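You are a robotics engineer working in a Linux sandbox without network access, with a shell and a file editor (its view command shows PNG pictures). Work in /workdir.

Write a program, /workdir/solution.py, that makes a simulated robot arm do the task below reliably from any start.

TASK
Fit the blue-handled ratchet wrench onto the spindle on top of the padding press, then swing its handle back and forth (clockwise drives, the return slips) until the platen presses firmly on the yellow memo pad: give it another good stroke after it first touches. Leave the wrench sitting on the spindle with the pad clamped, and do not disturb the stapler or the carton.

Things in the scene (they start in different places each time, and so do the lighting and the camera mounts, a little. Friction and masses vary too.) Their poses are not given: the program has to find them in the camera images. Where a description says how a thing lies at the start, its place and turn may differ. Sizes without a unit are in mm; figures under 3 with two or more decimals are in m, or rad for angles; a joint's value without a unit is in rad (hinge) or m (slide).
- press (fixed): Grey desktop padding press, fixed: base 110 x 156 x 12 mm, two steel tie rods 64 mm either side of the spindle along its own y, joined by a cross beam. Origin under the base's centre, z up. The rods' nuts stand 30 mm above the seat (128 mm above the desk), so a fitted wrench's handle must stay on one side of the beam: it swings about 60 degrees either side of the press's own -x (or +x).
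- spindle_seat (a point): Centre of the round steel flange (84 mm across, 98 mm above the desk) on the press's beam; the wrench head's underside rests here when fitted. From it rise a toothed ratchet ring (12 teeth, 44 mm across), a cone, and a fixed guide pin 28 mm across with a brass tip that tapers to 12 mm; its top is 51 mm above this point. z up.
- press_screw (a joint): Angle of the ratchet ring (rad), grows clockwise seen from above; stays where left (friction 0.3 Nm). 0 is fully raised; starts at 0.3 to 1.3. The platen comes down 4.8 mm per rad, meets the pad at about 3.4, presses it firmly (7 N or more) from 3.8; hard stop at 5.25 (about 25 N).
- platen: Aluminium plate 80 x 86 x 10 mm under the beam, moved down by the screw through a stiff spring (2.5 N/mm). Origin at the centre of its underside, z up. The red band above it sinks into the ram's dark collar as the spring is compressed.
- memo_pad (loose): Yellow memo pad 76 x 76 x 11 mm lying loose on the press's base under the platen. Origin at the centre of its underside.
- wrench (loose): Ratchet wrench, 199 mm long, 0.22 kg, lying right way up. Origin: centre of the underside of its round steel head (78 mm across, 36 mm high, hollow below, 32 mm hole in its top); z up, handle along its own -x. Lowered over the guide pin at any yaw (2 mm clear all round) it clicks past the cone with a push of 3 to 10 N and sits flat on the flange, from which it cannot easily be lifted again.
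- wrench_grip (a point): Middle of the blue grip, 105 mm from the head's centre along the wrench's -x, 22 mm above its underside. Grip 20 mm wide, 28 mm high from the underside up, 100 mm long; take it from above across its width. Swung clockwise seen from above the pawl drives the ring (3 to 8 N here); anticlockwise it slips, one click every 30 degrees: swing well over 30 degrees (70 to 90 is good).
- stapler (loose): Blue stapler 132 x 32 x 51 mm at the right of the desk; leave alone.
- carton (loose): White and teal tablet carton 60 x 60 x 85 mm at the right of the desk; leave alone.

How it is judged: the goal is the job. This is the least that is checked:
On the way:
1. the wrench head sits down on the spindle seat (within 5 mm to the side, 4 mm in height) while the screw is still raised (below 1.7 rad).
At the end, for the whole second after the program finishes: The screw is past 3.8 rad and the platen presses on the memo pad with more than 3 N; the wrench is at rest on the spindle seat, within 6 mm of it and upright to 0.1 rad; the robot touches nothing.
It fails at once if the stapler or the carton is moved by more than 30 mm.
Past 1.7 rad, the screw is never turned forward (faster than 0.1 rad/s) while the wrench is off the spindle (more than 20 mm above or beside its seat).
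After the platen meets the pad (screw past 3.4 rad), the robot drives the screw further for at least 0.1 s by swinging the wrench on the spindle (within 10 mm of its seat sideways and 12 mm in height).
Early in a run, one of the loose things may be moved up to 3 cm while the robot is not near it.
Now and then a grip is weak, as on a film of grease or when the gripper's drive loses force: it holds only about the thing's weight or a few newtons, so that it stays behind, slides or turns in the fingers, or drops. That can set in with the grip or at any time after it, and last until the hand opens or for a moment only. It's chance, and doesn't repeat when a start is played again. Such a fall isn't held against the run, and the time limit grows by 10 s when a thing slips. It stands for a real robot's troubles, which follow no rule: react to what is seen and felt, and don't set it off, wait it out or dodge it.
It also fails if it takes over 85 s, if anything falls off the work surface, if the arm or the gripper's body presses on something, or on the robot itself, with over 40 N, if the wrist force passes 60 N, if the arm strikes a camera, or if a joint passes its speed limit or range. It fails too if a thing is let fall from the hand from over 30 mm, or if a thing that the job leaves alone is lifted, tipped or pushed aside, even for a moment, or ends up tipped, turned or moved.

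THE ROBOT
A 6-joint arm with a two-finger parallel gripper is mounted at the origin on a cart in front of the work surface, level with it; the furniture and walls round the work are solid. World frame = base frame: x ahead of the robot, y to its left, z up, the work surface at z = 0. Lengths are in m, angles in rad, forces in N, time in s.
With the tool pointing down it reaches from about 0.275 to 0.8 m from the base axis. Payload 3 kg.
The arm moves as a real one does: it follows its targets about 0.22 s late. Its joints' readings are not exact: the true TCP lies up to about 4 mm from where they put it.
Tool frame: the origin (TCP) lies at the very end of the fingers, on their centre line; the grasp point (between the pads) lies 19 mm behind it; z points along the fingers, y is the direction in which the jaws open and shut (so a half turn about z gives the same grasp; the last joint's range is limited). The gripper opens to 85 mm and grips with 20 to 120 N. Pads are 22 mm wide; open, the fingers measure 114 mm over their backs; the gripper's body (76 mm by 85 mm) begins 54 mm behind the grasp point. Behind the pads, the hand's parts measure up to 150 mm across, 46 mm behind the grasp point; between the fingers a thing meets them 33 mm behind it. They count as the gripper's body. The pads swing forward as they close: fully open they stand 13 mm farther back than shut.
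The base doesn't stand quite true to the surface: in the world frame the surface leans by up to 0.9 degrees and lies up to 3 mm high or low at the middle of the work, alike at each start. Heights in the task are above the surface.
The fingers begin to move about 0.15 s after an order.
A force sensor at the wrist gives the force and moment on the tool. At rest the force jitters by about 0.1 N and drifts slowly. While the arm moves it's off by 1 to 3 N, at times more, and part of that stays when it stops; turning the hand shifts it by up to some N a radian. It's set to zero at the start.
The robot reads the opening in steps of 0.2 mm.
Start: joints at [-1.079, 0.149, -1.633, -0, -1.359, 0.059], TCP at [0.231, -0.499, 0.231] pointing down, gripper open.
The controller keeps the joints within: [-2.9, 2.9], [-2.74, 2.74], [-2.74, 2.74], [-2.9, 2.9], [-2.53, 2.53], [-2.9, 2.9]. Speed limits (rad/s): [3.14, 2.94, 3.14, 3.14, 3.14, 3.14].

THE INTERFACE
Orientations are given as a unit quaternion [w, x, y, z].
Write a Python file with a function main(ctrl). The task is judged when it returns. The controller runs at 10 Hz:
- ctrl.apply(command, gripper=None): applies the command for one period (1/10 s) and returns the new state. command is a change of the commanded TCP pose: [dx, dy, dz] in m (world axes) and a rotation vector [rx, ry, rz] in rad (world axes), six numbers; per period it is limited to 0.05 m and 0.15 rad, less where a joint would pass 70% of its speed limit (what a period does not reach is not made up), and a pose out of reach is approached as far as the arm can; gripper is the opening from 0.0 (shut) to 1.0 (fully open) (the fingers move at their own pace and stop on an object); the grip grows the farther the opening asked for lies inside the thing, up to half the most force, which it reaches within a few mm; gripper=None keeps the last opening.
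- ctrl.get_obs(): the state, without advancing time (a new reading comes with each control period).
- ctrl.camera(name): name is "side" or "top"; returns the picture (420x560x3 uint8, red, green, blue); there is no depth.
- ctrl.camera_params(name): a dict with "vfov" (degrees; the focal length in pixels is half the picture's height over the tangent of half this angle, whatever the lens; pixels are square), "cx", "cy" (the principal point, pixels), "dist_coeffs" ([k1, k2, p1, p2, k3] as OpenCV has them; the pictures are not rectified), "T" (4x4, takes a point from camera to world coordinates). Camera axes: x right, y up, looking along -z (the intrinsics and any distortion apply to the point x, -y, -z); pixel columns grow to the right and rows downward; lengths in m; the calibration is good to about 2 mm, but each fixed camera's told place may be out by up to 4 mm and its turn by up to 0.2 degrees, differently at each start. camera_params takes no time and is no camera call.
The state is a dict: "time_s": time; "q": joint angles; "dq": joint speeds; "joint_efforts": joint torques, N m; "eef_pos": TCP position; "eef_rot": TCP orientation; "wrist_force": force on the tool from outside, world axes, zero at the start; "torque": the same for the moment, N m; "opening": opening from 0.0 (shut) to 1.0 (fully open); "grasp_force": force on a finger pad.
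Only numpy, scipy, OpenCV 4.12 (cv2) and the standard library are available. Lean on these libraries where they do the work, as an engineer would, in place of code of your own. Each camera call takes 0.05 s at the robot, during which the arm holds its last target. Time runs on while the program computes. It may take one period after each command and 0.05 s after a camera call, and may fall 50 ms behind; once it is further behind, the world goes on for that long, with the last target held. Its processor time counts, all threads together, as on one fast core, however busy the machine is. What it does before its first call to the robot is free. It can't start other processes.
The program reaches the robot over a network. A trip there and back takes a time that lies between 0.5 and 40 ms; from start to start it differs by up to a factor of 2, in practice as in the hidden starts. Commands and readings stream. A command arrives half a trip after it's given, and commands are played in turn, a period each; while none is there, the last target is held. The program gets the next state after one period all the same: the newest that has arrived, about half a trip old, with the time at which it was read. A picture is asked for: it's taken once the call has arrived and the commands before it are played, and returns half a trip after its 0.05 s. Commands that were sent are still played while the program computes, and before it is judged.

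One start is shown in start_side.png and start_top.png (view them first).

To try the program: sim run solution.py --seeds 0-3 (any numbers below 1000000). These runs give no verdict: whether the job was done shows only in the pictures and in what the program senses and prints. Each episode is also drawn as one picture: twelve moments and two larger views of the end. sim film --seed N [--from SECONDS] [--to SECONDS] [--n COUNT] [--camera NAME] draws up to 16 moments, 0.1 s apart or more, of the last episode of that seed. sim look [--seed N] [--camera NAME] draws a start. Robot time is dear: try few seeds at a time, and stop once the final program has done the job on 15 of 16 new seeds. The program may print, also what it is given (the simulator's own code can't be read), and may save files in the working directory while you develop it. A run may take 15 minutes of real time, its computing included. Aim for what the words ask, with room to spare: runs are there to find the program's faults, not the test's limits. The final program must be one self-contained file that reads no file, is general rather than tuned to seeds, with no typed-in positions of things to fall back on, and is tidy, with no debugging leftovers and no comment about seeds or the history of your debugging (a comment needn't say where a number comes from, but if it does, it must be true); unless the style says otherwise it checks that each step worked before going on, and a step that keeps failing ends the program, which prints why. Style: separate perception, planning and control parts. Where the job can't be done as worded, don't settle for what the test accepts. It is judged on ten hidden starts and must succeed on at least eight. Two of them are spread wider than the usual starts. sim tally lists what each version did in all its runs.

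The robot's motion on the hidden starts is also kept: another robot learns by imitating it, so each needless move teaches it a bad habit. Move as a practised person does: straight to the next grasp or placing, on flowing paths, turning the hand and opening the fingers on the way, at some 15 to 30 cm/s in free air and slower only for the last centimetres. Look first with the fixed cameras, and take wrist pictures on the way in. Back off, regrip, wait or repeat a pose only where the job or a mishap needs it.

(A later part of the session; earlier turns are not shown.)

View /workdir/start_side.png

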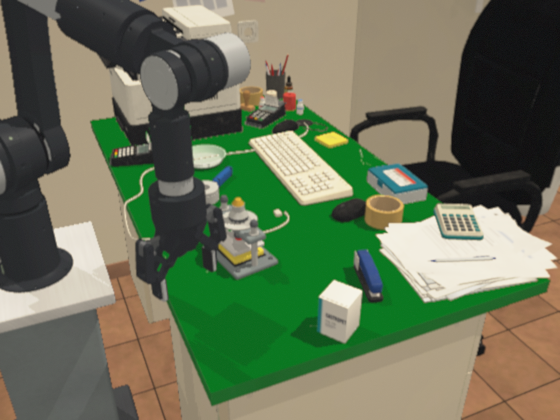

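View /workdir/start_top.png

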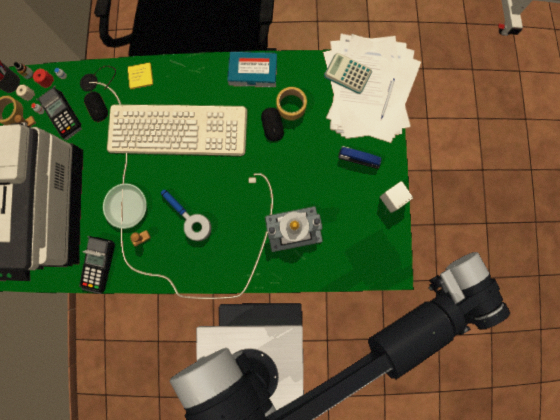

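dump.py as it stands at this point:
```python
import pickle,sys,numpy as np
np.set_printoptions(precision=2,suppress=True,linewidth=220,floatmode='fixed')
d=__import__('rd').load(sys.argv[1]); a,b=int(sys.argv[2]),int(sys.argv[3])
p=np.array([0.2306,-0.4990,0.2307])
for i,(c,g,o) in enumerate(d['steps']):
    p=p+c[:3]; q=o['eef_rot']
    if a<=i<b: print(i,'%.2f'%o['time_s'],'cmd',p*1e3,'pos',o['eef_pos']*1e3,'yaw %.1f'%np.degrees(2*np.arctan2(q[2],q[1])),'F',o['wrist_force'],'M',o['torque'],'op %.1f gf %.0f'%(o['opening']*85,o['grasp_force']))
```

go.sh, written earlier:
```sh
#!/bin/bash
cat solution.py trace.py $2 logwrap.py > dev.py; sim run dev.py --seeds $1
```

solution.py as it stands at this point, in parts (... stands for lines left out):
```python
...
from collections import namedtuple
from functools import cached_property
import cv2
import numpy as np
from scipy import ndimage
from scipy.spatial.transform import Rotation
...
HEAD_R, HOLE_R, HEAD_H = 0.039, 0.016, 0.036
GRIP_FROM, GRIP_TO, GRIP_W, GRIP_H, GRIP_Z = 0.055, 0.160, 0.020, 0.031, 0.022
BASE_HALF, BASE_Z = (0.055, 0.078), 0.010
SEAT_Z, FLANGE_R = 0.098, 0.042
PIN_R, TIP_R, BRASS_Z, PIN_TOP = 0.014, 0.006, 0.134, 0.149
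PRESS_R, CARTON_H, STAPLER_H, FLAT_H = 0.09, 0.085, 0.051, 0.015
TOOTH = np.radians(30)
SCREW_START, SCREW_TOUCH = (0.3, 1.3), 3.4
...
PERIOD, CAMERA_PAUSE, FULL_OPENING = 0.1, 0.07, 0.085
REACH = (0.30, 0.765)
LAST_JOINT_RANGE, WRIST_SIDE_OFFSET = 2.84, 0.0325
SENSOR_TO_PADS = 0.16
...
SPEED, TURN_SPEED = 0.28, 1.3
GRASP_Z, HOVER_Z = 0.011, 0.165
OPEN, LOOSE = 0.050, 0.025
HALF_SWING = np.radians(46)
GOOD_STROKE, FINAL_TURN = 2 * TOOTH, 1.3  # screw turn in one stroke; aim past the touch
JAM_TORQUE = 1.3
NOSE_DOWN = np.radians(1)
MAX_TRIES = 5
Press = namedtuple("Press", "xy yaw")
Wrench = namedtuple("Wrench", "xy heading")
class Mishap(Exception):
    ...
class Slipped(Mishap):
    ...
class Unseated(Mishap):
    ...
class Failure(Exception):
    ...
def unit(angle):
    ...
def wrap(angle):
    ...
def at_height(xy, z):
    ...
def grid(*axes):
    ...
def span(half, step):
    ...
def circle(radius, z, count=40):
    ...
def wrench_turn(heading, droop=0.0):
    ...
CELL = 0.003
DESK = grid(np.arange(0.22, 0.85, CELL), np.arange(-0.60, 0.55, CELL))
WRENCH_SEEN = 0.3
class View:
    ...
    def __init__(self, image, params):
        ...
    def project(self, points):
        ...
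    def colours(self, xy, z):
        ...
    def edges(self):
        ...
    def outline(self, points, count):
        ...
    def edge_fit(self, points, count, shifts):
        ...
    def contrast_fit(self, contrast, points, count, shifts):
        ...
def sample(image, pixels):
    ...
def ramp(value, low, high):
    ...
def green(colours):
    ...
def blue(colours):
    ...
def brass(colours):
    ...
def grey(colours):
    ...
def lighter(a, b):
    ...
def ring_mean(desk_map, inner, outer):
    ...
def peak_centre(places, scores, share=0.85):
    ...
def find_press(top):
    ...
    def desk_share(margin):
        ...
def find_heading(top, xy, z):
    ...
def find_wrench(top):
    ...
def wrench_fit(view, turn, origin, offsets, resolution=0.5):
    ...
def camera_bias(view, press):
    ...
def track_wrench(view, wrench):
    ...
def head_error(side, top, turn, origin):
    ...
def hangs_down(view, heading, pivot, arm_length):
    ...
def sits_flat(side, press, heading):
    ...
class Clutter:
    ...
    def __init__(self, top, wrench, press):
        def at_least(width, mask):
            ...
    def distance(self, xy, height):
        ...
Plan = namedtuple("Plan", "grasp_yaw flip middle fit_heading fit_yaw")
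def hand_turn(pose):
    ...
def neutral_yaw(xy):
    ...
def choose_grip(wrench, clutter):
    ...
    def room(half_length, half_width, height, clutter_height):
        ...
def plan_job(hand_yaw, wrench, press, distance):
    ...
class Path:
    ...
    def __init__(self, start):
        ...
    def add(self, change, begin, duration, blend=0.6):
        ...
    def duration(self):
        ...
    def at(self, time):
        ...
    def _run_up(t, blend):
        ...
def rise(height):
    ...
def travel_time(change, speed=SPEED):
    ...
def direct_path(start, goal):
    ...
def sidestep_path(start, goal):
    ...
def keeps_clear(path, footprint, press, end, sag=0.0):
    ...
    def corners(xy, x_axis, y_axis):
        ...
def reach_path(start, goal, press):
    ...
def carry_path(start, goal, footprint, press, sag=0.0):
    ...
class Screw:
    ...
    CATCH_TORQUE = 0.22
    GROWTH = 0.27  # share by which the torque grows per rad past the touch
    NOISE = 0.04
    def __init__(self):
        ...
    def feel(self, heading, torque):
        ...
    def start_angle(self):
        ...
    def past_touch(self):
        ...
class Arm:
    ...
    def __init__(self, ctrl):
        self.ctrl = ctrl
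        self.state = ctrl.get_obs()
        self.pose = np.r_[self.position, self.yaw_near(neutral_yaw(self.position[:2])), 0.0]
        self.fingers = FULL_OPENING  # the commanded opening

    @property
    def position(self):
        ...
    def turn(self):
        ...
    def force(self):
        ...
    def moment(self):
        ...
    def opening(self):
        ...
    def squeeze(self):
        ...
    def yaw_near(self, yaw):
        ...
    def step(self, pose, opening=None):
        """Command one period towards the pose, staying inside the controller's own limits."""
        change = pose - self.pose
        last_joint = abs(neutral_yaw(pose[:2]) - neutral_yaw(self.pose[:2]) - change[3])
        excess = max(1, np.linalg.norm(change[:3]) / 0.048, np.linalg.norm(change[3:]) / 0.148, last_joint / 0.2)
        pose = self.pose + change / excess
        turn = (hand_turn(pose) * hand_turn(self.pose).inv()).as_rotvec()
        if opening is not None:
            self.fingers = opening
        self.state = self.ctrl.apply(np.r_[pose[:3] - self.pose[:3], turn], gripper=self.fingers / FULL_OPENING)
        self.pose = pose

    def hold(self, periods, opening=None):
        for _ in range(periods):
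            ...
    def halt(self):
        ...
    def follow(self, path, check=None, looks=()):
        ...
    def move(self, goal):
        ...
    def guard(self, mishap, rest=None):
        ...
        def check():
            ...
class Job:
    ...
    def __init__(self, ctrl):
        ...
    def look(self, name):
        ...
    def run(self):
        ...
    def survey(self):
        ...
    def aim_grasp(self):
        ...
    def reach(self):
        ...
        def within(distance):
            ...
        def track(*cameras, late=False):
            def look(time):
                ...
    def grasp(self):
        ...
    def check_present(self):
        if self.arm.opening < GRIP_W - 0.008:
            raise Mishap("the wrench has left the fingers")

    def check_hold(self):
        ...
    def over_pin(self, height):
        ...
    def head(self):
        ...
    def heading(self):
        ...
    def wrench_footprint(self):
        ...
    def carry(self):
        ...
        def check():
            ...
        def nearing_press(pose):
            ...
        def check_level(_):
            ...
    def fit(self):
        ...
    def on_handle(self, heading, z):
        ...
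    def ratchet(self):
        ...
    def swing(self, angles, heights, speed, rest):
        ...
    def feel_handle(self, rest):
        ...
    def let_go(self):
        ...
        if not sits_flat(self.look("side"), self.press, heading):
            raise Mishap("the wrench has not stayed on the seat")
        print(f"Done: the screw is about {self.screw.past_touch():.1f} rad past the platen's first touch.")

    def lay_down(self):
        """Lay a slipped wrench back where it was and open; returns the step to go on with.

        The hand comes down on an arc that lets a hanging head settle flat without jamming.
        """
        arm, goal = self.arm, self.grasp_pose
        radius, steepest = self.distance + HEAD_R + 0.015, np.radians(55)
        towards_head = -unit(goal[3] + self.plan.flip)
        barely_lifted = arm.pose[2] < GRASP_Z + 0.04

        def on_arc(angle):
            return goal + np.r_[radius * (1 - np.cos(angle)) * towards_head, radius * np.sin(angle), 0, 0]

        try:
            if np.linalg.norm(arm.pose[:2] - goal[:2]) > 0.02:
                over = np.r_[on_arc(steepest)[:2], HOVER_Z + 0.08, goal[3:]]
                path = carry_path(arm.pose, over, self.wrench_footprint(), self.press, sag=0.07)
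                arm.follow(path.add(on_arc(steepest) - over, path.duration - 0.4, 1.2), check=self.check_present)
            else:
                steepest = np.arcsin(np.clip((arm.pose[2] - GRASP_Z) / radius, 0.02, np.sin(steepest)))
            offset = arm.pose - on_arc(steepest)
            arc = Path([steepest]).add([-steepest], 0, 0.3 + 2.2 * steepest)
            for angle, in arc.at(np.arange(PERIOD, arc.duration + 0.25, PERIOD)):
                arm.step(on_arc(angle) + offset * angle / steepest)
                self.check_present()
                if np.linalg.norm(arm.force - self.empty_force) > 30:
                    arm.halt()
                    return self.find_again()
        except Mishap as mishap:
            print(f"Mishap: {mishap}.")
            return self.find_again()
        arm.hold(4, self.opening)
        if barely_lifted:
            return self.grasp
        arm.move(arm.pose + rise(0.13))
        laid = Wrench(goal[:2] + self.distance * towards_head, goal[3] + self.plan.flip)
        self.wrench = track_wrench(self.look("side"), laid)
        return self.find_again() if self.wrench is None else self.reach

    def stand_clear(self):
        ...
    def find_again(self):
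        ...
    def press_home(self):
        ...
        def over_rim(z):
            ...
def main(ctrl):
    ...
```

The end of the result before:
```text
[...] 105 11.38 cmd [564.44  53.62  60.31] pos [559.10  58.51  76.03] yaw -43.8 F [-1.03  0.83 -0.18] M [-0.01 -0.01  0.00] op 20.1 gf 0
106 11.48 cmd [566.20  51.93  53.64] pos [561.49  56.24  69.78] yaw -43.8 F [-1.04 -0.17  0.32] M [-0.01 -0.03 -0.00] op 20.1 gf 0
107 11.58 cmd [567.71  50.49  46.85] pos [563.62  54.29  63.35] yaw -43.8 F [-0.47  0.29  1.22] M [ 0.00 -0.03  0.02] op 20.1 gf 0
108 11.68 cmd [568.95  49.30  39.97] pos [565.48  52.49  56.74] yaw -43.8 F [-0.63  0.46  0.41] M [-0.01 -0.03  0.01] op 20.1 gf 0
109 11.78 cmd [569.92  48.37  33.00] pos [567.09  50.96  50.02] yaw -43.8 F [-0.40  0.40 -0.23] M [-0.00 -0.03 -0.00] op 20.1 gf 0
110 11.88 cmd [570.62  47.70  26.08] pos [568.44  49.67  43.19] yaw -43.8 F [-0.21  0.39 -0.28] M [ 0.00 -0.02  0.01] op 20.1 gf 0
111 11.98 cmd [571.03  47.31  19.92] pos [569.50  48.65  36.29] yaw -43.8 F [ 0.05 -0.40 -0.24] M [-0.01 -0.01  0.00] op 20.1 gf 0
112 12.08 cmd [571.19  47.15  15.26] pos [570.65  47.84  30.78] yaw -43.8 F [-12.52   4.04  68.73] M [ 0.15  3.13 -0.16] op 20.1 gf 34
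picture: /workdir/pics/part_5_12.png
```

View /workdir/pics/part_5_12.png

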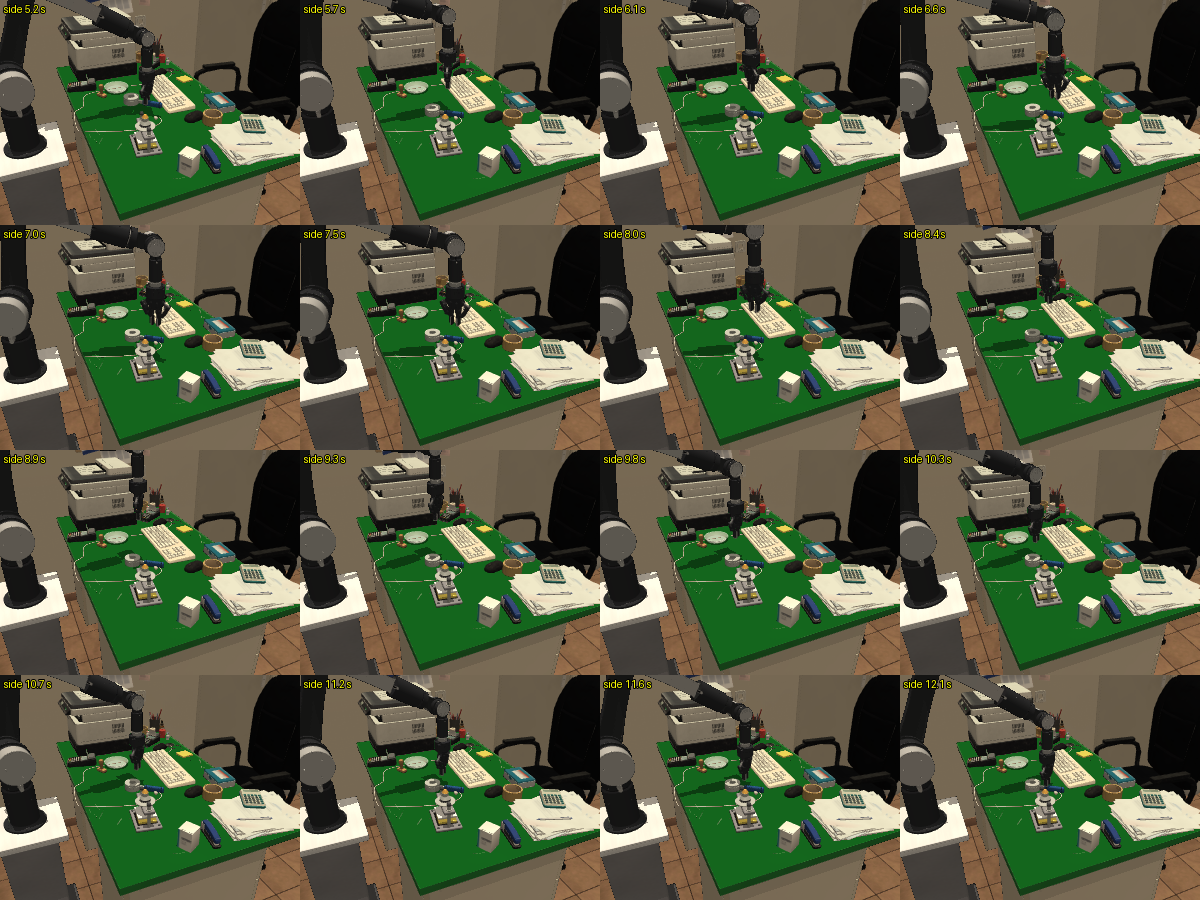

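```bash
cd /workdir && cat > e1.py <<'E'
exec(open('ed.py').read())
rep("        if self.arm.opening < GRIP_W - 0.008:\n","        if self.arm.opening < GRIP_W - 0.008 or self.arm.squeeze < 0.3:\n")
save()
E
python e1.py; cat > weak.py <<'E'

def HOOK(L,g):
    o=L.c.get_obs(); w=getattr(L,'weak',0)
    if w==0 and g==0 and o['eef_pos'][2]>WEAK_Z: L.weak=w=1; print('INJECT')
    if w==1:
        if g>0 or o['grasp_force']<.2: L.weak=2; print('END INJECT')
        else: return WEAK_OP/.085
    return g
E
(cat weak.py; echo "WEAK_Z,WEAK_OP=0.05,0.01995") > h.py; ./go.sh 12 h.py | cut -c1-170
```

```text
seed 12: ran (32.06 s, 0.05 s of it while the program computed)
  peaks (forces smoothed over 0.04 s; joint_speed as a share of its limit): {'wrist_N': 18.55, 'joint_speed': 0.56}
  printed:
    log /workdir/data/r26998_56291.pkl
    [0 0.1s] find_press Press(xy=array([ 0.4666, -0.1869]), yaw=np.float64(-0.16570498718531826))
    [0 0.1s] find_wrench (Wrench(xy=array([0.5284, 0.095 ]), heading=np.float64(-0.7639307433533482)), [0.78])
    [0 0.2s] plan_job (array([-0.7639,  0.    , -0.1657,  0.6371,  0.6371]), np.float64(0.08))
    [18 2.1s] track_wrench ('top', array([0., 0.]), [0.78])
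    [24 2.8s] track_wrench ('side', array([-0.0149,  0.0073]), [0.55])
    [28 3.3s] track_wrench ('side', array([0., 0.]), [0.6])
    [47 5.2s] INJECT
    [51 5.6s] END INJECT
    [52 5.7s] Mishap: the wrench has left the fingers.
    [77 8.2s] find_wrench (Wrench(xy=array([0.5215, 0.0613]), heading=np.float64(-0.5436736726562577)), [0.78])
    [77 8.2s] plan_job (array([-0.5437,  0.    , -0.1657,  0.6371,  0.6371]), np.float64(0.08))
    [88 9.4s] track_wrench ('top', array([0., 0.]), [0.77])
    [94 10.1s] track_wrench ('side', array([0., 0.]), [0.51])
    [98 10.6s] track_wrench ('side', array([0., 0.]), [0.57])
    [121 13.0s] hangs_down (False, [0.53])
    [131 14.2s] head_error (array([-0.0008, -0.0009,  0.0015]), [0.64, 0.53])
    [157 16.9s] sits_flat (np.True_, [0.57, 0.35, 0.19, 0.34])
    [157 16.9s] seat gap -0.0039 off [-0.0017  0.0011] grasp [ 0.59    0.0199  0.011  -0.5437 -0.    ]
    [284 29.6s] start 0.36 driven 4.24
    [284 29.6s]    1.09 [0.52 0.5  0.52 0.51 0.52 0.51 0.48 0.49 0.47 0.47 0.46 0.46]
    [284 29.6s]    2.13 [0.53 0.53 0.52 0.52 0.55 0.51 0.49 0.5  0.49 0.47 0.49 0.46]
    [284 29.6s]    3.18 [0.51 0.53 0.53 0.51 0.53 0.49 0.48 0.51 0.52 0.51 0.5  0.51]
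    [284 29.6s]    4.23 [0.56 0.59 0.59 0.59 0.6  0.6  0.57 0.6  0.61 0.61 0.61 0.64]
    [295 30.7s] sits_flat (np.True_, [0.51, 0.28, 0.14, 0.12])
    [295 30.7s] Done: the screw is about 1.2 rad past the platen's first touch.
seed 12 drawn, picture: /workdir/pics/film_28_12.png
1 run
```

```bash
cd /workdir && cat > weak2.py <<'E'

def HOOK(L,g):
    o=L.c.get_obs(); w=getattr(L,'weak',0)
    if w==0 and g==0 and o['eef_pos'][2]>WEAK_Z: L.weak=w=1; L.n0=L.n; print('INJECT')
    if w==1:
        if L.n-L.n0>=WEAK_N+2 or g>0: L.weak=2; print('END INJECT')
        if L.n-L.n0<WEAK_N and g==0: return WEAK_OP/.085
    return g
E
(cat weak2.py; echo "WEAK_Z,WEAK_OP,WEAK_N=0.05,0.01992,3") > h.py; ./go.sh 13 h.py | cut -c1-170
```

```text
seed 13: ran (37.68 s, 0.06 s of it while the program computed)
  peaks (forces smoothed over 0.04 s; joint_speed as a share of its limit): {'wrist_N': 39.24, 'joint_speed': 0.52}
  printed:
    log /workdir/data/r27040_38690.pkl
    [0 0.1s] find_press Press(xy=array([ 0.5502, -0.1154]), yaw=np.float64(-0.12044648963351876))
    [0 0.1s] find_wrench (Wrench(xy=array([0.5057, 0.2448]), heading=np.float64(-1.9875296372637261)), [0.84])
    [0 0.2s] plan_job (array([-1.9875,  0.    , -0.1204,  0.6824,  0.6824]), np.float64(0.08))
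    [20 2.3s] track_wrench ('top', array([-0.0068, -0.0283]), [0.79])
    [26 3.0s] track_wrench ('side', array([0., 0.]), [0.6])
    [30 3.5s] track_wrench ('side', array([0., 0.]), [0.51])
    [48 5.2s] INJECT
    [53 5.8s] END INJECT
    [61 6.6s] hangs_down (np.True_, [0.14, 0.15, 0.15, 0.32, 0.52])
    [61 6.6s] Mishap: the wrench has swung down in the fingers.
    [128 13.4s] find_wrench (Wrench(xy=array([0.4998, 0.2084]), heading=np.float64(-1.963107737798476)), [0.85])
    [128 13.4s] plan_job (array([-1.9631,  0.    , -0.1204,  0.6824,  0.6824]), np.float64(0.08))
    [136 14.3s] track_wrench ('top', array([0., 0.]), [0.81])
    [141 14.9s] track_wrench ('side', array([0., 0.]), [0.65])
    [145 15.4s] track_wrench ('side', array([0., 0.]), [0.56])
    [175 18.4s] hangs_down (False, [0.44])
    [188 19.9s] head_error (array([ 0.0049, -0.0013,  0.0005]), [0.44, 0.57])
    [213 22.5s] sits_flat (np.True_, [0.49, 0.28, 0.2, 0.37])
    [213 22.5s] seat gap -0.0034 off [-0.002   0.0009] grasp [ 0.4692  0.1345  0.011  -1.9631 -0.    ]
    [340 35.2s] start 0.64 driven 4.01
    [340 35.2s]    0.84 [0.48 0.52 0.49 0.47 0.49 0.47 0.47 0.44 0.41]
    [340 35.2s]    1.89 [0.52 0.52 0.52 0.53 0.5  0.47 0.49 0.5  0.46 0.42 0.43]
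    [340 35.2s]    2.94 [0.53 0.52 0.53 0.55 0.49 0.47 0.5  0.53 0.48 0.46 0.46]
    [340 35.2s]    4.00 [0.56 0.57 0.59 0.61 0.58 0.57 0.6  0.62 0.62 0.58 0.59 0.58]
    [351 36.4s] sits_flat (np.True_, [0.41, 0.21, 0.16, 0.1])
    [351 36.4s] Done: the screw is about 1.2 rad past the platen's first touch.
seed 13 drawn, picture: /workdir/pics/film_29_13.png
1 run
```

```bash
cd /workdir && python dump.py r27040 84 112 | cut -c1-150; sim film --seed 13 --from 6.2 --to 12.2 --n 16 --camera side
```

View /workdir/pics/part_6_13.png

```text
84 9.03 cmd [489.63 195.70 181.02] pos [494.96 189.85 230.55] yaw 246.5 F [ 0.97  0.77 -2.25] M [-0.01  0.00 -0.01] op 18.7 gf 61
85 9.13 cmd [489.63 195.70 160.91] pos [493.62 191.34 211.67] yaw 246.2 F [-0.01 -1.02 -1.83] M [-0.03  0.03  0.01] op 18.7 gf 61
86 9.23 cmd [489.63 195.70 143.66] pos [493.02 191.83 192.32] yaw 246.1 F [ 0.23  0.11 -2.90] M [-0.01  0.03 -0.02] op 18.7 gf 61
87 9.33 cmd [489.63 195.70 131.11] pos [493.14 192.13 173.64] yaw 246.1 F [-0.34  0.09 -3.38] M [-0.02  0.02  0.00] op 18.7 gf 61
88 9.43 cmd [489.63 195.70 123.86] pos [493.07 192.18 156.69] yaw 246.0 F [-0.32  0.44 -2.83] M [-0.03  0.03 -0.00] op 18.7 gf 61
89 9.53 cmd [489.63 195.70 121.06] pos [492.42 193.02 142.58] yaw 246.0 F [ 0.53 -1.21 -2.67] M [-0.02  0.02 -0.01] op 18.7 gf 61
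90 9.63 cmd [489.63 195.70 120.71] pos [491.34 193.83 132.11] yaw 246.0 F [ 0.10  0.77 -2.99] M [-0.02  0.01 -0.01] op 18.7 gf 61
91 9.73 cmd [489.57 195.58 120.62] pos [490.54 194.45 126.25] yaw 246.1 F [ 0.28  0.45 -2.19] M [-0.02  0.02 -0.02] op 18.7 gf 61
92 9.83 cmd [489.22 194.78 120.00] pos [490.29 194.94 123.70] yaw 246.1 F [ 0.55  0.67 -2.50] M [-0.02  0.01 -0.02] op 18.7 gf 61
93 9.93 cmd [488.36 192.83 118.44] pos [490.04 195.04 122.47] yaw 246.1 F [ 0.66  0.31 -2.24] M [-0.00 -0.01 -0.00] op 18.7 gf 61
94 10.03 cmd [486.93 189.60 115.72] pos [489.35 194.78 121.09] yaw 246.1 F [ 0.36  0.65 -2.24] M [-0.02  0.01  0.00] op 18.7 gf 61
95 10.13 cmd [485.05 185.37 111.86] pos [487.77 194.09 118.52] yaw 246.2 F [ 0.62  0.19 -2.48] M [-0.01 -0.01 -0.00] op 18.7 gf 61
96 10.23 cmd [482.99 180.70 107.16] pos [485.41 192.62 114.56] yaw 246.4 F [ 0.89  1.41 -2.69] M [ 0.01  0.01 -0.01] op 18.7 gf 61
97 10.33 cmd [480.98 176.16 102.09] pos [484.32 188.87 111.78] yaw 246.4 F [-4.79 -0.33 28.35] M [0.87 0.97 0.13] op 18.7 gf 64
98 10.43 cmd [479.08 171.87  96.76] pos [483.65 184.83 109.89] yaw 246.4 F [-6.30 -5.50 40.56] M [-0.20  1.34  0.16] op 18.7 gf 64
99 10.53 cmd [483.64 184.89 109.83] pos [482.52 180.53 105.61] yaw 246.3 F [-2.95 -5.66 29.66] M [-0.27  0.33  0.03] op 18.7 gf 61
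100 10.63 cmd [483.64 184.89 109.83] pos [481.76 179.40 103.48] yaw 246.3 F [ 1.70 -0.51 12.75] M [ 0.58 -0.69 -0.08] op 18.5 gf 59
101 10.73 cmd [483.64 184.89 109.83] pos [482.10 179.54 103.78] yaw 246.3 F [ 0.52  0.25 -0.30] M [-0.02 -0.01 -0.01] op 21.0 gf 0
102 10.83 cmd [483.64 184.89 109.83] pos [481.60 180.02 105.07] yaw 246.3 F [ 0.11  0.39 -0.46] M [0.00 0.02 0.00] op 35.6 gf 0
103 10.93 cmd [483.64 184.89 110.65] pos [482.56 181.71 107.55] yaw 246.3 F [0.35 0.40 0.69] M [-0.01 -0.01 -0.01] op 49.4 gf 0
104 11.03 cmd [483.64 184.89 116.02] pos [483.37 183.06 109.19] yaw 246.3 F [ 0.30  0.68 -0.10] M [-0.01 -0.01  0.00] op 50.1 gf 0
105 11.13 cmd [483.64 184.89 128.69] pos [483.13 183.61 110.52] yaw 246.4 F [ 0.32  0.18 -0.32] M [ 0.01 -0.02  0.01] op 50.1 gf 0
106 11.23 cmd [483.64 184.89 148.51] pos [482.36 183.62 114.22] yaw 246.4 F [ 0.91  0.54 -0.90] M [-0.00  0.00  0.00] op 50.1 gf 0
107 11.33 cmd [483.59 184.75 172.52] pos [482.54 183.88 125.90] yaw 246.4 F [0.55 0.53 0.24] M [ 0.00  0.00 -0.00] op 50.1 gf 0
108 11.43 cmd [482.72 182.41 196.08] pos [483.39 184.34 144.37] yaw 246.4 F [2.16 0.66 0.33] M [ 0.00 -0.01 -0.00] op 50.1 gf 0
109 11.53 cmd [479.94 174.89 214.74] pos [483.54 184.42 165.62] yaw 246.4 F [0.31 0.75 0.09] M [ 0.01 -0.01 -0.00] op 50.1 gf 0
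110 11.63 cmd [474.64 160.56 225.99] pos [482.09 183.74 187.03] yaw 246.8 F [-0.18  0.04 -1.05] M [ 0.02 -0.02 -0.00] op 50.1 gf 0
111 11.73 cmd [466.88 139.61 230.25] pos [479.06 178.66 205.37] yaw 247.6 F [0.63 2.26 0.15] M [ 0.04 -0.01 -0.01] op 50.1 gf 0
picture: /workdir/pics/part_6_13.png
```

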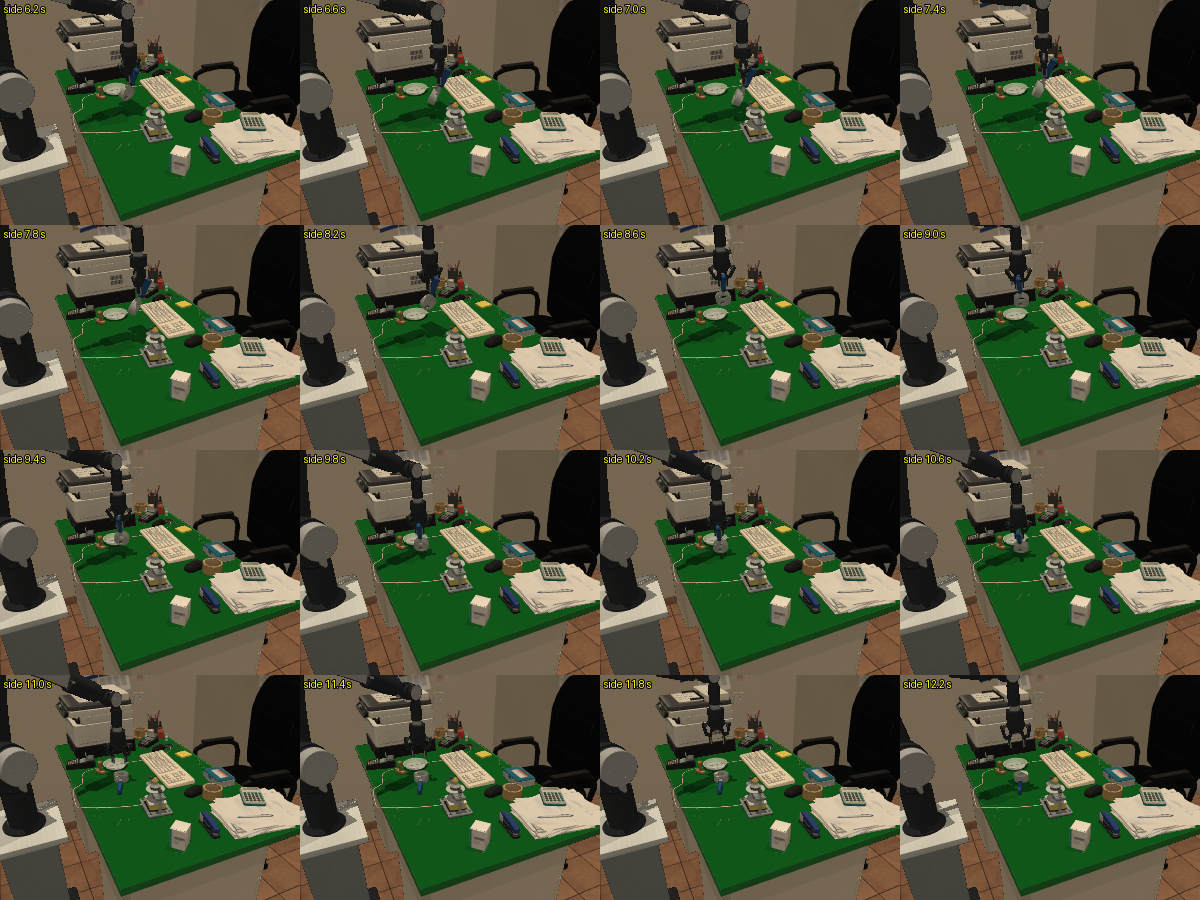

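```bash
cd /workdir && cat > e1.py <<'E'
exec(open('ed.py').read())
rep("""        The hand comes down on an arc that lets a hanging head settle flat without jamming.
""","""        The hand comes down on an arc, tipped back, so that a hanging head meets the desk at a
        shallow angle and settles flat without jamming.
""")
rep("""            return goal + np.r_[radius * (1 - np.cos(angle)) * towards_head, radius * np.sin(angle), 0, 0]
""","""            tilt = np.interp(angle, [0, 0.45], [0, -0.7 * np.cos(self.plan.flip) - goal[4]])
            return goal + np.r_[radius * (1 - np.cos(angle)) * towards_head, radius * np.sin(angle), 0, tilt]
""")
rep("over = np.r_[on_arc(steepest)[:2], HOVER_Z + 0.08, goal[3:]]","over = on_arc(steepest) + rise(0.12)")
save()
E
python e1.py; ./go.sh 13 h.py | cut -c1-170
```

```text
seed 13: ran (32.89 s, 0.05 s of it while the program computed)
  peaks (forces smoothed over 0.04 s; joint_speed as a share of its limit): {'wrist_N': 19.63, 'joint_speed': 0.53}
  printed:
    log /workdir/data/r27142_38690.pkl
    [0 0.1s] find_press Press(xy=array([ 0.5502, -0.1154]), yaw=np.float64(-0.12044648963351876))
    [0 0.1s] find_wrench (Wrench(xy=array([0.5057, 0.2448]), heading=np.float64(-1.9875296372637261)), [0.84])
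    [0 0.2s] plan_job (array([-1.9875,  0.    , -0.1204,  0.6824,  0.6824]), np.float64(0.08))
    [20 2.3s] track_wrench ('top', array([-0.0068, -0.0283]), [0.79])
    [26 3.0s] track_wrench ('side', array([0., 0.]), [0.6])
    [30 3.4s] track_wrench ('side', array([0., 0.]), [0.51])
    [48 5.2s] INJECT
    [53 5.7s] END INJECT
    [54 5.8s] Mishap: the wrench has left the fingers.
    [79 8.4s] find_wrench (Wrench(xy=array([0.4908, 0.208 ]), heading=np.float64(-1.8124980592357647)), [0.84])
    [79 8.4s] plan_job (array([-1.8125,  0.    , -0.1204,  0.6824,  0.6824]), np.float64(0.08))
    [89 9.5s] track_wrench ('top', array([0., 0.]), [0.84])
    [95 10.2s] track_wrench ('side', array([0., 0.]), [0.64])
    [99 10.7s] track_wrench ('side', array([0., 0.]), [0.57])
    [129 13.8s] hangs_down (False, [0.44])
    [141 15.1s] head_error (array([ 0.0043, -0.0017,  0.0007]), [0.44, 0.57])
    [166 17.7s] sits_flat (np.True_, [0.49, 0.28, 0.2, 0.37])
    [166 17.7s] seat gap -0.0035 off [-0.0019  0.0019] grasp [ 0.4716  0.1304  0.011  -1.8125 -0.    ]
    [293 30.4s] start 0.63 driven 4.00
    [293 30.4s]    0.84 [0.49 0.51 0.48 0.47 0.5  0.48 0.45 0.45 0.44]
    [293 30.4s]    1.89 [0.5  0.51 0.51 0.52 0.49 0.46 0.52 0.51 0.46 0.47 0.43]
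    [293 30.4s]    2.94 [0.51 0.52 0.51 0.52 0.5  0.46 0.52 0.53 0.49 0.5  0.49]
    [293 30.4s]    3.99 [0.55 0.54 0.57 0.62 0.59 0.55 0.61 0.63 0.62 0.6  0.58 0.63]
    [304 31.6s] sits_flat (np.True_, [0.41, 0.21, 0.16, 0.1])
    [304 31.6s] Done: the screw is about 1.2 rad past the platen's first touch.
seed 13 drawn, picture: /workdir/pics/film_30_13.png
1 run
```

```bash
cd /workdir && python dump.py r27142 47 57 | cut -c1-150; python dump.py r27040 47 57 | cut -c1-150
cat > stop.py <<'E'

_carry=Job.carry; _cnt=[0]
def _c(s):
    _cnt[0]+=1
    if _cnt[0]>1: raise Failure('dev stop')
    _carry(s)
Job.carry=_c
E
```

```text
47 5.24 cmd [467.77 141.63 121.69] pos [463.05 141.85  60.14] yaw 246.1 F [ 0.32  1.56 -3.20] M [-0.05  0.03  0.01] op 18.5 gf 61
48 5.34 cmd [470.47 137.76 145.17] pos [463.88 142.16  84.00] yaw 246.5 F [ 0.67 -0.19 -2.29] M [-0.09  0.01 -0.01] op 18.5 gf 61
49 5.44 cmd [475.03 131.22 162.84] pos [464.98 142.58 108.80] yaw 248.1 F [-1.53  2.12 -2.61] M [-0.08  0.03 -0.01] op 19.6 gf 11
50 5.54 cmd [481.21 122.39 173.60] pos [467.58 141.23 132.11] yaw 250.9 F [0.01 0.58 1.47] M [ 0.03  0.01 -0.00] op 19.9 gf 0
51 5.64 cmd [488.31 112.22 178.20] pos [471.76 136.39 150.94] yaw 255.3 F [-1.69  1.67 -0.29] M [0.01 0.01 0.00] op 19.9 gf 0
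52 5.74 cmd [495.58 101.82 179.01] pos [477.11 129.10 163.79] yaw 260.9 F [ 0.74 -0.01 -1.62] M [ 0.01 -0.01 -0.01] op 17.5 gf 0
53 5.84 cmd [502.84  91.42 179.01] pos [483.60 120.36 172.52] yaw 267.6 F [0.15 2.04 0.71] M [ 0.01 -0.00 -0.00] op 3.0 gf 0
54 5.94 cmd [502.84  91.42 179.01] pos [490.93 111.09 178.74] yaw -85.4 F [1.00 0.47 2.27] M [-0.01  0.01  0.01] op 0.0 gf 0
55 6.04 cmd [502.84  91.42 179.01] pos [496.24 103.55 180.50] yaw -80.3 F [1.07 0.06 1.04] M [-0.04 -0.02 -0.01] op 2.3 gf 0
56 6.14 cmd [502.84  91.42 179.01] pos [498.53  99.64 180.68] yaw -77.6 F [ 0.83  0.32 -0.06] M [-0.02 -0.01 -0.00] op 17.1 gf 0
47 5.25 cmd [467.75 141.65 121.69] pos [463.06 141.85  60.14] yaw 246.1 F [ 0.21  1.41 -3.62] M [-0.09  0.02  0.00] op 18.7 gf 58
48 5.35 cmd [470.46 137.78 145.17] pos [463.84 142.15  83.97] yaw 246.5 F [ 0.33 -0.91 -1.92] M [-0.09  0.04 -0.02] op 18.7 gf 58
49 5.45 cmd [475.02 131.25 162.84] pos [464.98 142.59 108.81] yaw 248.1 F [-1.22  2.17 -2.21] M [-0.07  0.06  0.01] op 19.9 gf 18
50 5.55 cmd [481.20 122.41 173.60] pos [467.40 141.21 131.89] yaw 251.0 F [-1.03  1.40 -1.38] M [0.09 0.24 0.12] op 19.9 gf 5
51 5.65 cmd [488.30 112.24 178.20] pos [471.45 136.35 150.55] yaw 255.3 F [-0.93  1.03 -2.33] M [ 0.03 -0.04 -0.04] op 19.9 gf 1
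52 5.75 cmd [495.57 101.84 179.01] pos [476.58 128.87 163.26] yaw 261.0 F [-4.02 -8.06 -6.29] M [-1.96  1.02  0.10] op 18.7 gf 62
53 5.85 cmd [502.83  91.43 179.01] pos [483.18 120.28 171.98] yaw 267.6 F [ 0.77  2.03 -2.57] M [-0.03  0.02  0.01] op 18.7 gf 61
54 5.95 cmd [510.10  81.03 179.01] pos [490.65 110.99 178.33] yaw -85.2 F [0.13 0.51 0.18] M [-0.01 -0.01 -0.00] op 18.7 gf 61
55 6.05 cmd [517.37  70.63 179.01] pos [497.78 101.14 180.29] yaw -77.8 F [ 0.62  0.04 -0.96] M [-0.03 -0.00 -0.01] op 18.7 gf 61
56 6.15 cmd [524.64  60.23 179.01] pos [504.81  91.10 180.59] yaw -70.3 F [ 1.79  0.70 -2.88] M [-0.04 -0.01 -0.01] op 18.7 gf 61
```

```bash
cd /workdir && cat > e1.py <<'E'
exec(open('ed.py').read())
rep("or self.arm.squeeze < 0.3:\n","or self.arm.periods_untouched > 3:\n")
rep("""        self.fingers = FULL_OPENING  # the commanded opening
""","""        self.fingers = FULL_OPENING  # the commanded opening
        self.periods_untouched = 0  # for how long the pads have felt nothing
""")
rep("""        self.pose = pose

    def hold""","""        self.pose = pose
        self.periods_untouched = self.periods_untouched + 1 if self.squeeze < 0.3 else 0

    def hold""")
save()
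E
python e1.py; (cat weak2.py stop.py; echo "WEAK_Z,WEAK_OP,WEAK_N=0.05,0.01989,3") > h.py; ./go.sh 13 h.py | cut -c1-170
```

```text
seed 13: ran (20.0 s, 0.07 s of it while the program computed)
  peaks (forces smoothed over 0.04 s; joint_speed as a share of its limit): {'wrist_N': 49.52, 'joint_speed': 0.5}
  printed:
    log /workdir/data/r27197_38690.pkl
    [0 0.1s] find_press Press(xy=array([ 0.5502, -0.1154]), yaw=np.float64(-0.12044648963351876))
    [0 0.1s] find_wrench (Wrench(xy=array([0.5057, 0.2448]), heading=np.float64(-1.9875296372637261)), [0.84])
    [0 0.2s] plan_job (array([-1.9875,  0.    , -0.1204,  0.6824,  0.6824]), np.float64(0.08))
    [20 2.3s] track_wrench ('top', array([-0.0068, -0.0283]), [0.79])
    [26 3.0s] track_wrench ('side', array([0., 0.]), [0.6])
    [30 3.5s] track_wrench ('side', array([0., 0.]), [0.51])
    [48 5.3s] INJECT
    [53 5.8s] END INJECT
    [61 6.6s] hangs_down (np.True_, [0.15, 0.15, 0.16, 0.3, 0.55])
    [61 6.6s] Mishap: the wrench has swung down in the fingers.
    [148 15.4s] find_wrench (Wrench(xy=array([0.5094, 0.2207]), heading=np.float64(-2.0030210985954406)), [0.84])
    [148 15.4s] plan_job (array([-2.003 ,  0.    , -0.1204,  0.6824,  0.6824]), np.float64(0.08))
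    [158 16.5s] track_wrench ('top', array([0., 0.]), [0.81])
    [163 17.1s] track_wrench ('side', array([0., 0.]), [0.6])
    [167 17.6s] track_wrench ('side', array([0., 0.]), [0.5])
    [178 18.7s] Stopped: dev stop.
seed 13 drawn, picture: /workdir/pics/film_31_13.png
1 run
```

```bash
cd /workdir && python dump.py r27197 84 130 | cut -c1-150; sim film --seed 13 --from 9.2 --to 14.0 --n 16 --camera side
```

View /workdir/pics/part_7_13.png

```text
84 9.04 cmd [489.62 195.69 198.62] pos [493.60 187.42 234.24] yaw 248.0 F [ 0.47  0.25 -2.29] M [-0.71  0.33  0.01] op 18.7 gf 61
85 9.14 cmd [489.62 195.69 178.97] pos [493.57 189.06 224.89] yaw 247.0 F [-0.04 -1.00 -1.79] M [-0.73  0.34 -0.00] op 18.7 gf 61
86 9.24 cmd [489.62 195.69 159.54] pos [494.35 190.43 211.82] yaw 246.6 F [ 0.65  0.47 -2.05] M [-0.69  0.31 -0.03] op 18.7 gf 61
87 9.34 cmd [489.62 195.69 142.88] pos [493.73 191.76 192.10] yaw 246.4 F [-0.83 -0.52 -3.28] M [-0.79  0.38 -0.01] op 18.7 gf 61
88 9.44 cmd [489.62 195.69 130.76] pos [493.06 192.69 173.07] yaw 246.4 F [ 0.32  0.98 -1.81] M [-0.79  0.38 -0.01] op 18.7 gf 61
89 9.54 cmd [489.62 195.69 123.75] pos [492.83 193.62 156.65] yaw 246.4 F [ 0.26 -1.02 -2.95] M [-0.78  0.36 -0.01] op 18.7 gf 61
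90 9.64 cmd [489.62 195.69 121.05] pos [492.45 194.41 143.26] yaw 246.4 F [-0.08  0.45 -2.54] M [-0.79  0.36 -0.01] op 18.7 gf 61
91 9.74 cmd [489.62 195.69 120.71] pos [491.43 194.95 132.76] yaw 246.3 F [ 0.14  0.40 -2.30] M [-0.81  0.37 -0.00] op 18.7 gf 61
92 9.84 cmd [489.56 195.57 120.62] pos [490.47 195.18 126.51] yaw 246.2 F [ 0.36  0.41 -2.75] M [-0.80  0.37 -0.00] op 18.7 gf 61
93 9.94 cmd [489.21 194.77 120.00] pos [490.17 195.34 123.84] yaw 246.2 F [ 0.33  0.08 -2.47] M [-0.77  0.36 -0.01] op 18.7 gf 61
94 10.04 cmd [488.35 192.82 118.44] pos [489.90 195.43 122.61] yaw 246.2 F [ 0.14  0.06 -2.45] M [-0.77  0.34 -0.01] op 18.7 gf 61
95 10.14 cmd [486.92 189.59 115.72] pos [489.01 195.67 121.41] yaw 246.4 F [ 0.71 -0.32 -2.56] M [-0.77  0.35 -0.02] op 18.7 gf 61
96 10.24 cmd [485.04 185.36 111.86] pos [487.97 194.39 119.58] yaw 246.4 F [ 0.73  0.72 -2.36] M [-0.73  0.34  0.01] op 18.7 gf 61
97 10.34 cmd [482.98 180.69 107.16] pos [486.95 191.00 116.83] yaw 246.3 F [-0.06 -0.38 -1.84] M [-0.76  0.34 -0.01] op 18.7 gf 61
98 10.44 cmd [480.97 176.15 102.09] pos [485.66 186.54 113.17] yaw 246.2 F [ 0.23  0.15 -2.32] M [-0.76  0.34 -0.01] op 18.7 gf 61
99 10.54 cmd [479.07 171.86  96.76] pos [484.02 181.73 108.75] yaw 246.2 F [-0.62  0.03 -1.56] M [-0.77  0.34 -0.01] op 18.7 gf 61
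100 10.64 cmd [477.29 167.84  91.19] pos [482.14 177.07 103.86] yaw 246.1 F [ 0.37 -0.51 -2.39] M [-0.78  0.36 -0.02] op 18.7 gf 61
101 10.74 cmd [475.63 164.09  85.39] pos [480.13 172.75  98.70] yaw 246.1 F [ 0.35  0.34 -2.65] M [-0.79  0.35 -0.03] op 18.7 gf 61
102 10.84 cmd [474.10 160.63  79.39] pos [477.97 168.88  93.29] yaw 246.1 F [ 0.49  0.16 -2.93] M [-0.78  0.34 -0.01] op 18.7 gf 61
103 10.94 cmd [472.70 157.46  73.19] pos [475.74 165.44  87.68] yaw 246.2 F [-0.34  0.10 -1.97] M [-0.77  0.35 -0.02] op 18.7 gf 61
104 11.04 cmd [471.43 154.60  66.82] pos [474.42 161.79  81.72] yaw 246.1 F [-0.01  0.90 -3.00] M [-0.78  0.34 -0.02] op 18.7 gf 61
105 11.14 cmd [470.30 152.05  60.29] pos [473.54 159.00  75.83] yaw 245.8 F [ 0.15  1.42 -3.10] M [-0.64  0.38  0.07] op 18.7 gf 61
106 11.24 cmd [469.31 149.82  53.62] pos [471.85 153.54  68.47] yaw 245.0 F [ 1.57 -1.17  8.19] M [ 0.95 -0.59 -0.08] op 18.7 gf 61
107 11.34 cmd [468.47 147.92  46.84] pos [467.65 149.44  59.58] yaw 244.8 F [ 1.79 -0.38  6.60] M [ 0.80 -0.64 -0.23] op 18.7 gf 58
108 11.44 cmd [467.77 146.35  39.95] pos [465.68 146.81  52.66] yaw 244.9 F [ 0.56 -0.72  6.96] M [ 0.66 -0.44 -0.09] op 18.5 gf 58
109 11.54 cmd [467.23 145.11  32.98] pos [464.33 144.80  45.90] yaw 245.0 F [ 0.50 -1.37  6.03] M [ 0.63 -0.41 -0.06] op 18.5 gf 58
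110 11.64 cmd [466.83 144.22  26.06] pos [463.30 142.99  39.02] yaw 245.1 F [-1.06 -1.41  4.76] M [ 0.61 -0.24  0.07] op 18.5 gf 58
111 11.74 cmd [466.61 143.71  19.90] pos [464.56 141.53  32.29] yaw 245.2 F [-0.62 -0.66  5.27] M [ 0.56 -0.19  0.09] op 18.5 gf 58
112 11.84 cmd [466.52 143.50  15.24] pos [464.46 140.79  25.80] yaw 245.3 F [-0.27 -0.73  5.46] M [ 0.68 -0.36 -0.04] op 18.5 gf 58
113 11.94 cmd [466.49 143.45  12.39] pos [464.36 140.31  19.84] yaw 245.4 F [ 0.72 -1.30  5.42] M [ 0.48 -0.31 -0.05] op 18.5 gf 59
114 12.04 cmd [466.49 143.44  11.16] pos [464.36 140.03  14.90] yaw 245.5 F [-0.68 -2.22  4.45] M [ 0.41 -0.33 -0.00] op 18.5 gf 59
115 12.14 cmd [466.49 143.44  10.94] pos [465.94 140.03  13.61] yaw 245.6 F [-7.51 -3.48 34.15] M [0.30 0.85 0.14] op 18.5 gf 63
116 12.24 cmd [465.93 140.08  13.56] pos [467.55 140.28  13.35] yaw 245.6 F [-6.00 -2.99 47.55] M [0.18 0.79 0.18] op 18.5 gf 65
117 12.34 cmd [465.93 140.08  13.56] pos [467.63 140.09  13.28] yaw 245.5 F [-6.03  3.43 36.47] M [1.32 0.85 0.24] op 18.5 gf 64
118 12.44 cmd [465.93 140.08  13.56] pos [467.51 139.38  12.96] yaw 245.2 F [-1.10 -0.28 -1.71] M [-0.08  0.10 -0.00] op 21.0 gf 0
119 12.54 cmd [465.93 140.08  13.56] pos [466.65 138.11  12.39] yaw 245.1 F [ 0.10  0.10 -0.01] M [-0.01  0.00 -0.01] op 35.6 gf 0
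120 12.64 cmd [465.93 140.08  14.23] pos [465.81 137.27  12.37] yaw 245.2 F [0.74 0.11 0.04] M [-0.01 -0.01 -0.02] op 49.4 gf 0
121 12.74 cmd [465.93 140.08  18.73] pos [465.03 137.78  12.45] yaw 245.3 F [0.48 0.59 0.11] M [ 0.00  0.01 -0.01] op 50.1 gf 0
122 12.84 cmd [465.93 140.08  29.87] pos [463.56 138.11  12.50] yaw 245.4 F [0.83 0.73 0.18] M [-0.01 -0.01 -0.00] op 50.1 gf 0
123 12.94 cmd [465.93 140.08  48.66] pos [461.58 137.90  14.84] yaw 245.5 F [ 0.42  0.82 -0.37] M [-0.00  0.01 -0.00] op 50.1 gf 0
124 13.04 cmd [465.93 140.08  74.09] pos [462.70 138.57  26.17] yaw 245.6 F [ 0.17 -0.62  0.06] M [ 0.00 -0.01 -0.01] op 50.1 gf 0
125 13.14 cmd [465.93 140.08 103.34] pos [464.37 139.30  44.55] yaw 245.6 F [ 0.36 -0.23 -0.08] M [ 0.00 -0.01  0.00] op 50.1 gf 0
126 13.24 cmd [465.93 140.08 133.27] pos [464.93 139.57  67.17] yaw 245.6 F [ 0.60  0.13 -0.11] M [ 0.00  0.00 -0.01] op 50.1 gf 0
127 13.34 cmd [465.92 140.08 162.92] pos [465.44 139.78  93.63] yaw 245.6 F [-0.55  0.96  0.12] M [-0.01 -0.01 -0.00] op 50.1 gf 0
128 13.44 cmd [465.57 139.12 189.65] pos [465.96 139.98 122.22] yaw 245.6 F [-0.41 -0.90 -1.63] M [-0.01 -0.01 -0.01] op 50.1 gf 0
129 13.54 cmd [463.75 134.17 210.31] pos [466.19 140.09 150.91] yaw 245.6 F [ 0.22 -0.29 -0.49] M [ 0.00 -0.01 -0.00] op 50.1 gf 0
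picture: /workdir/pics/part_7_13.png
```

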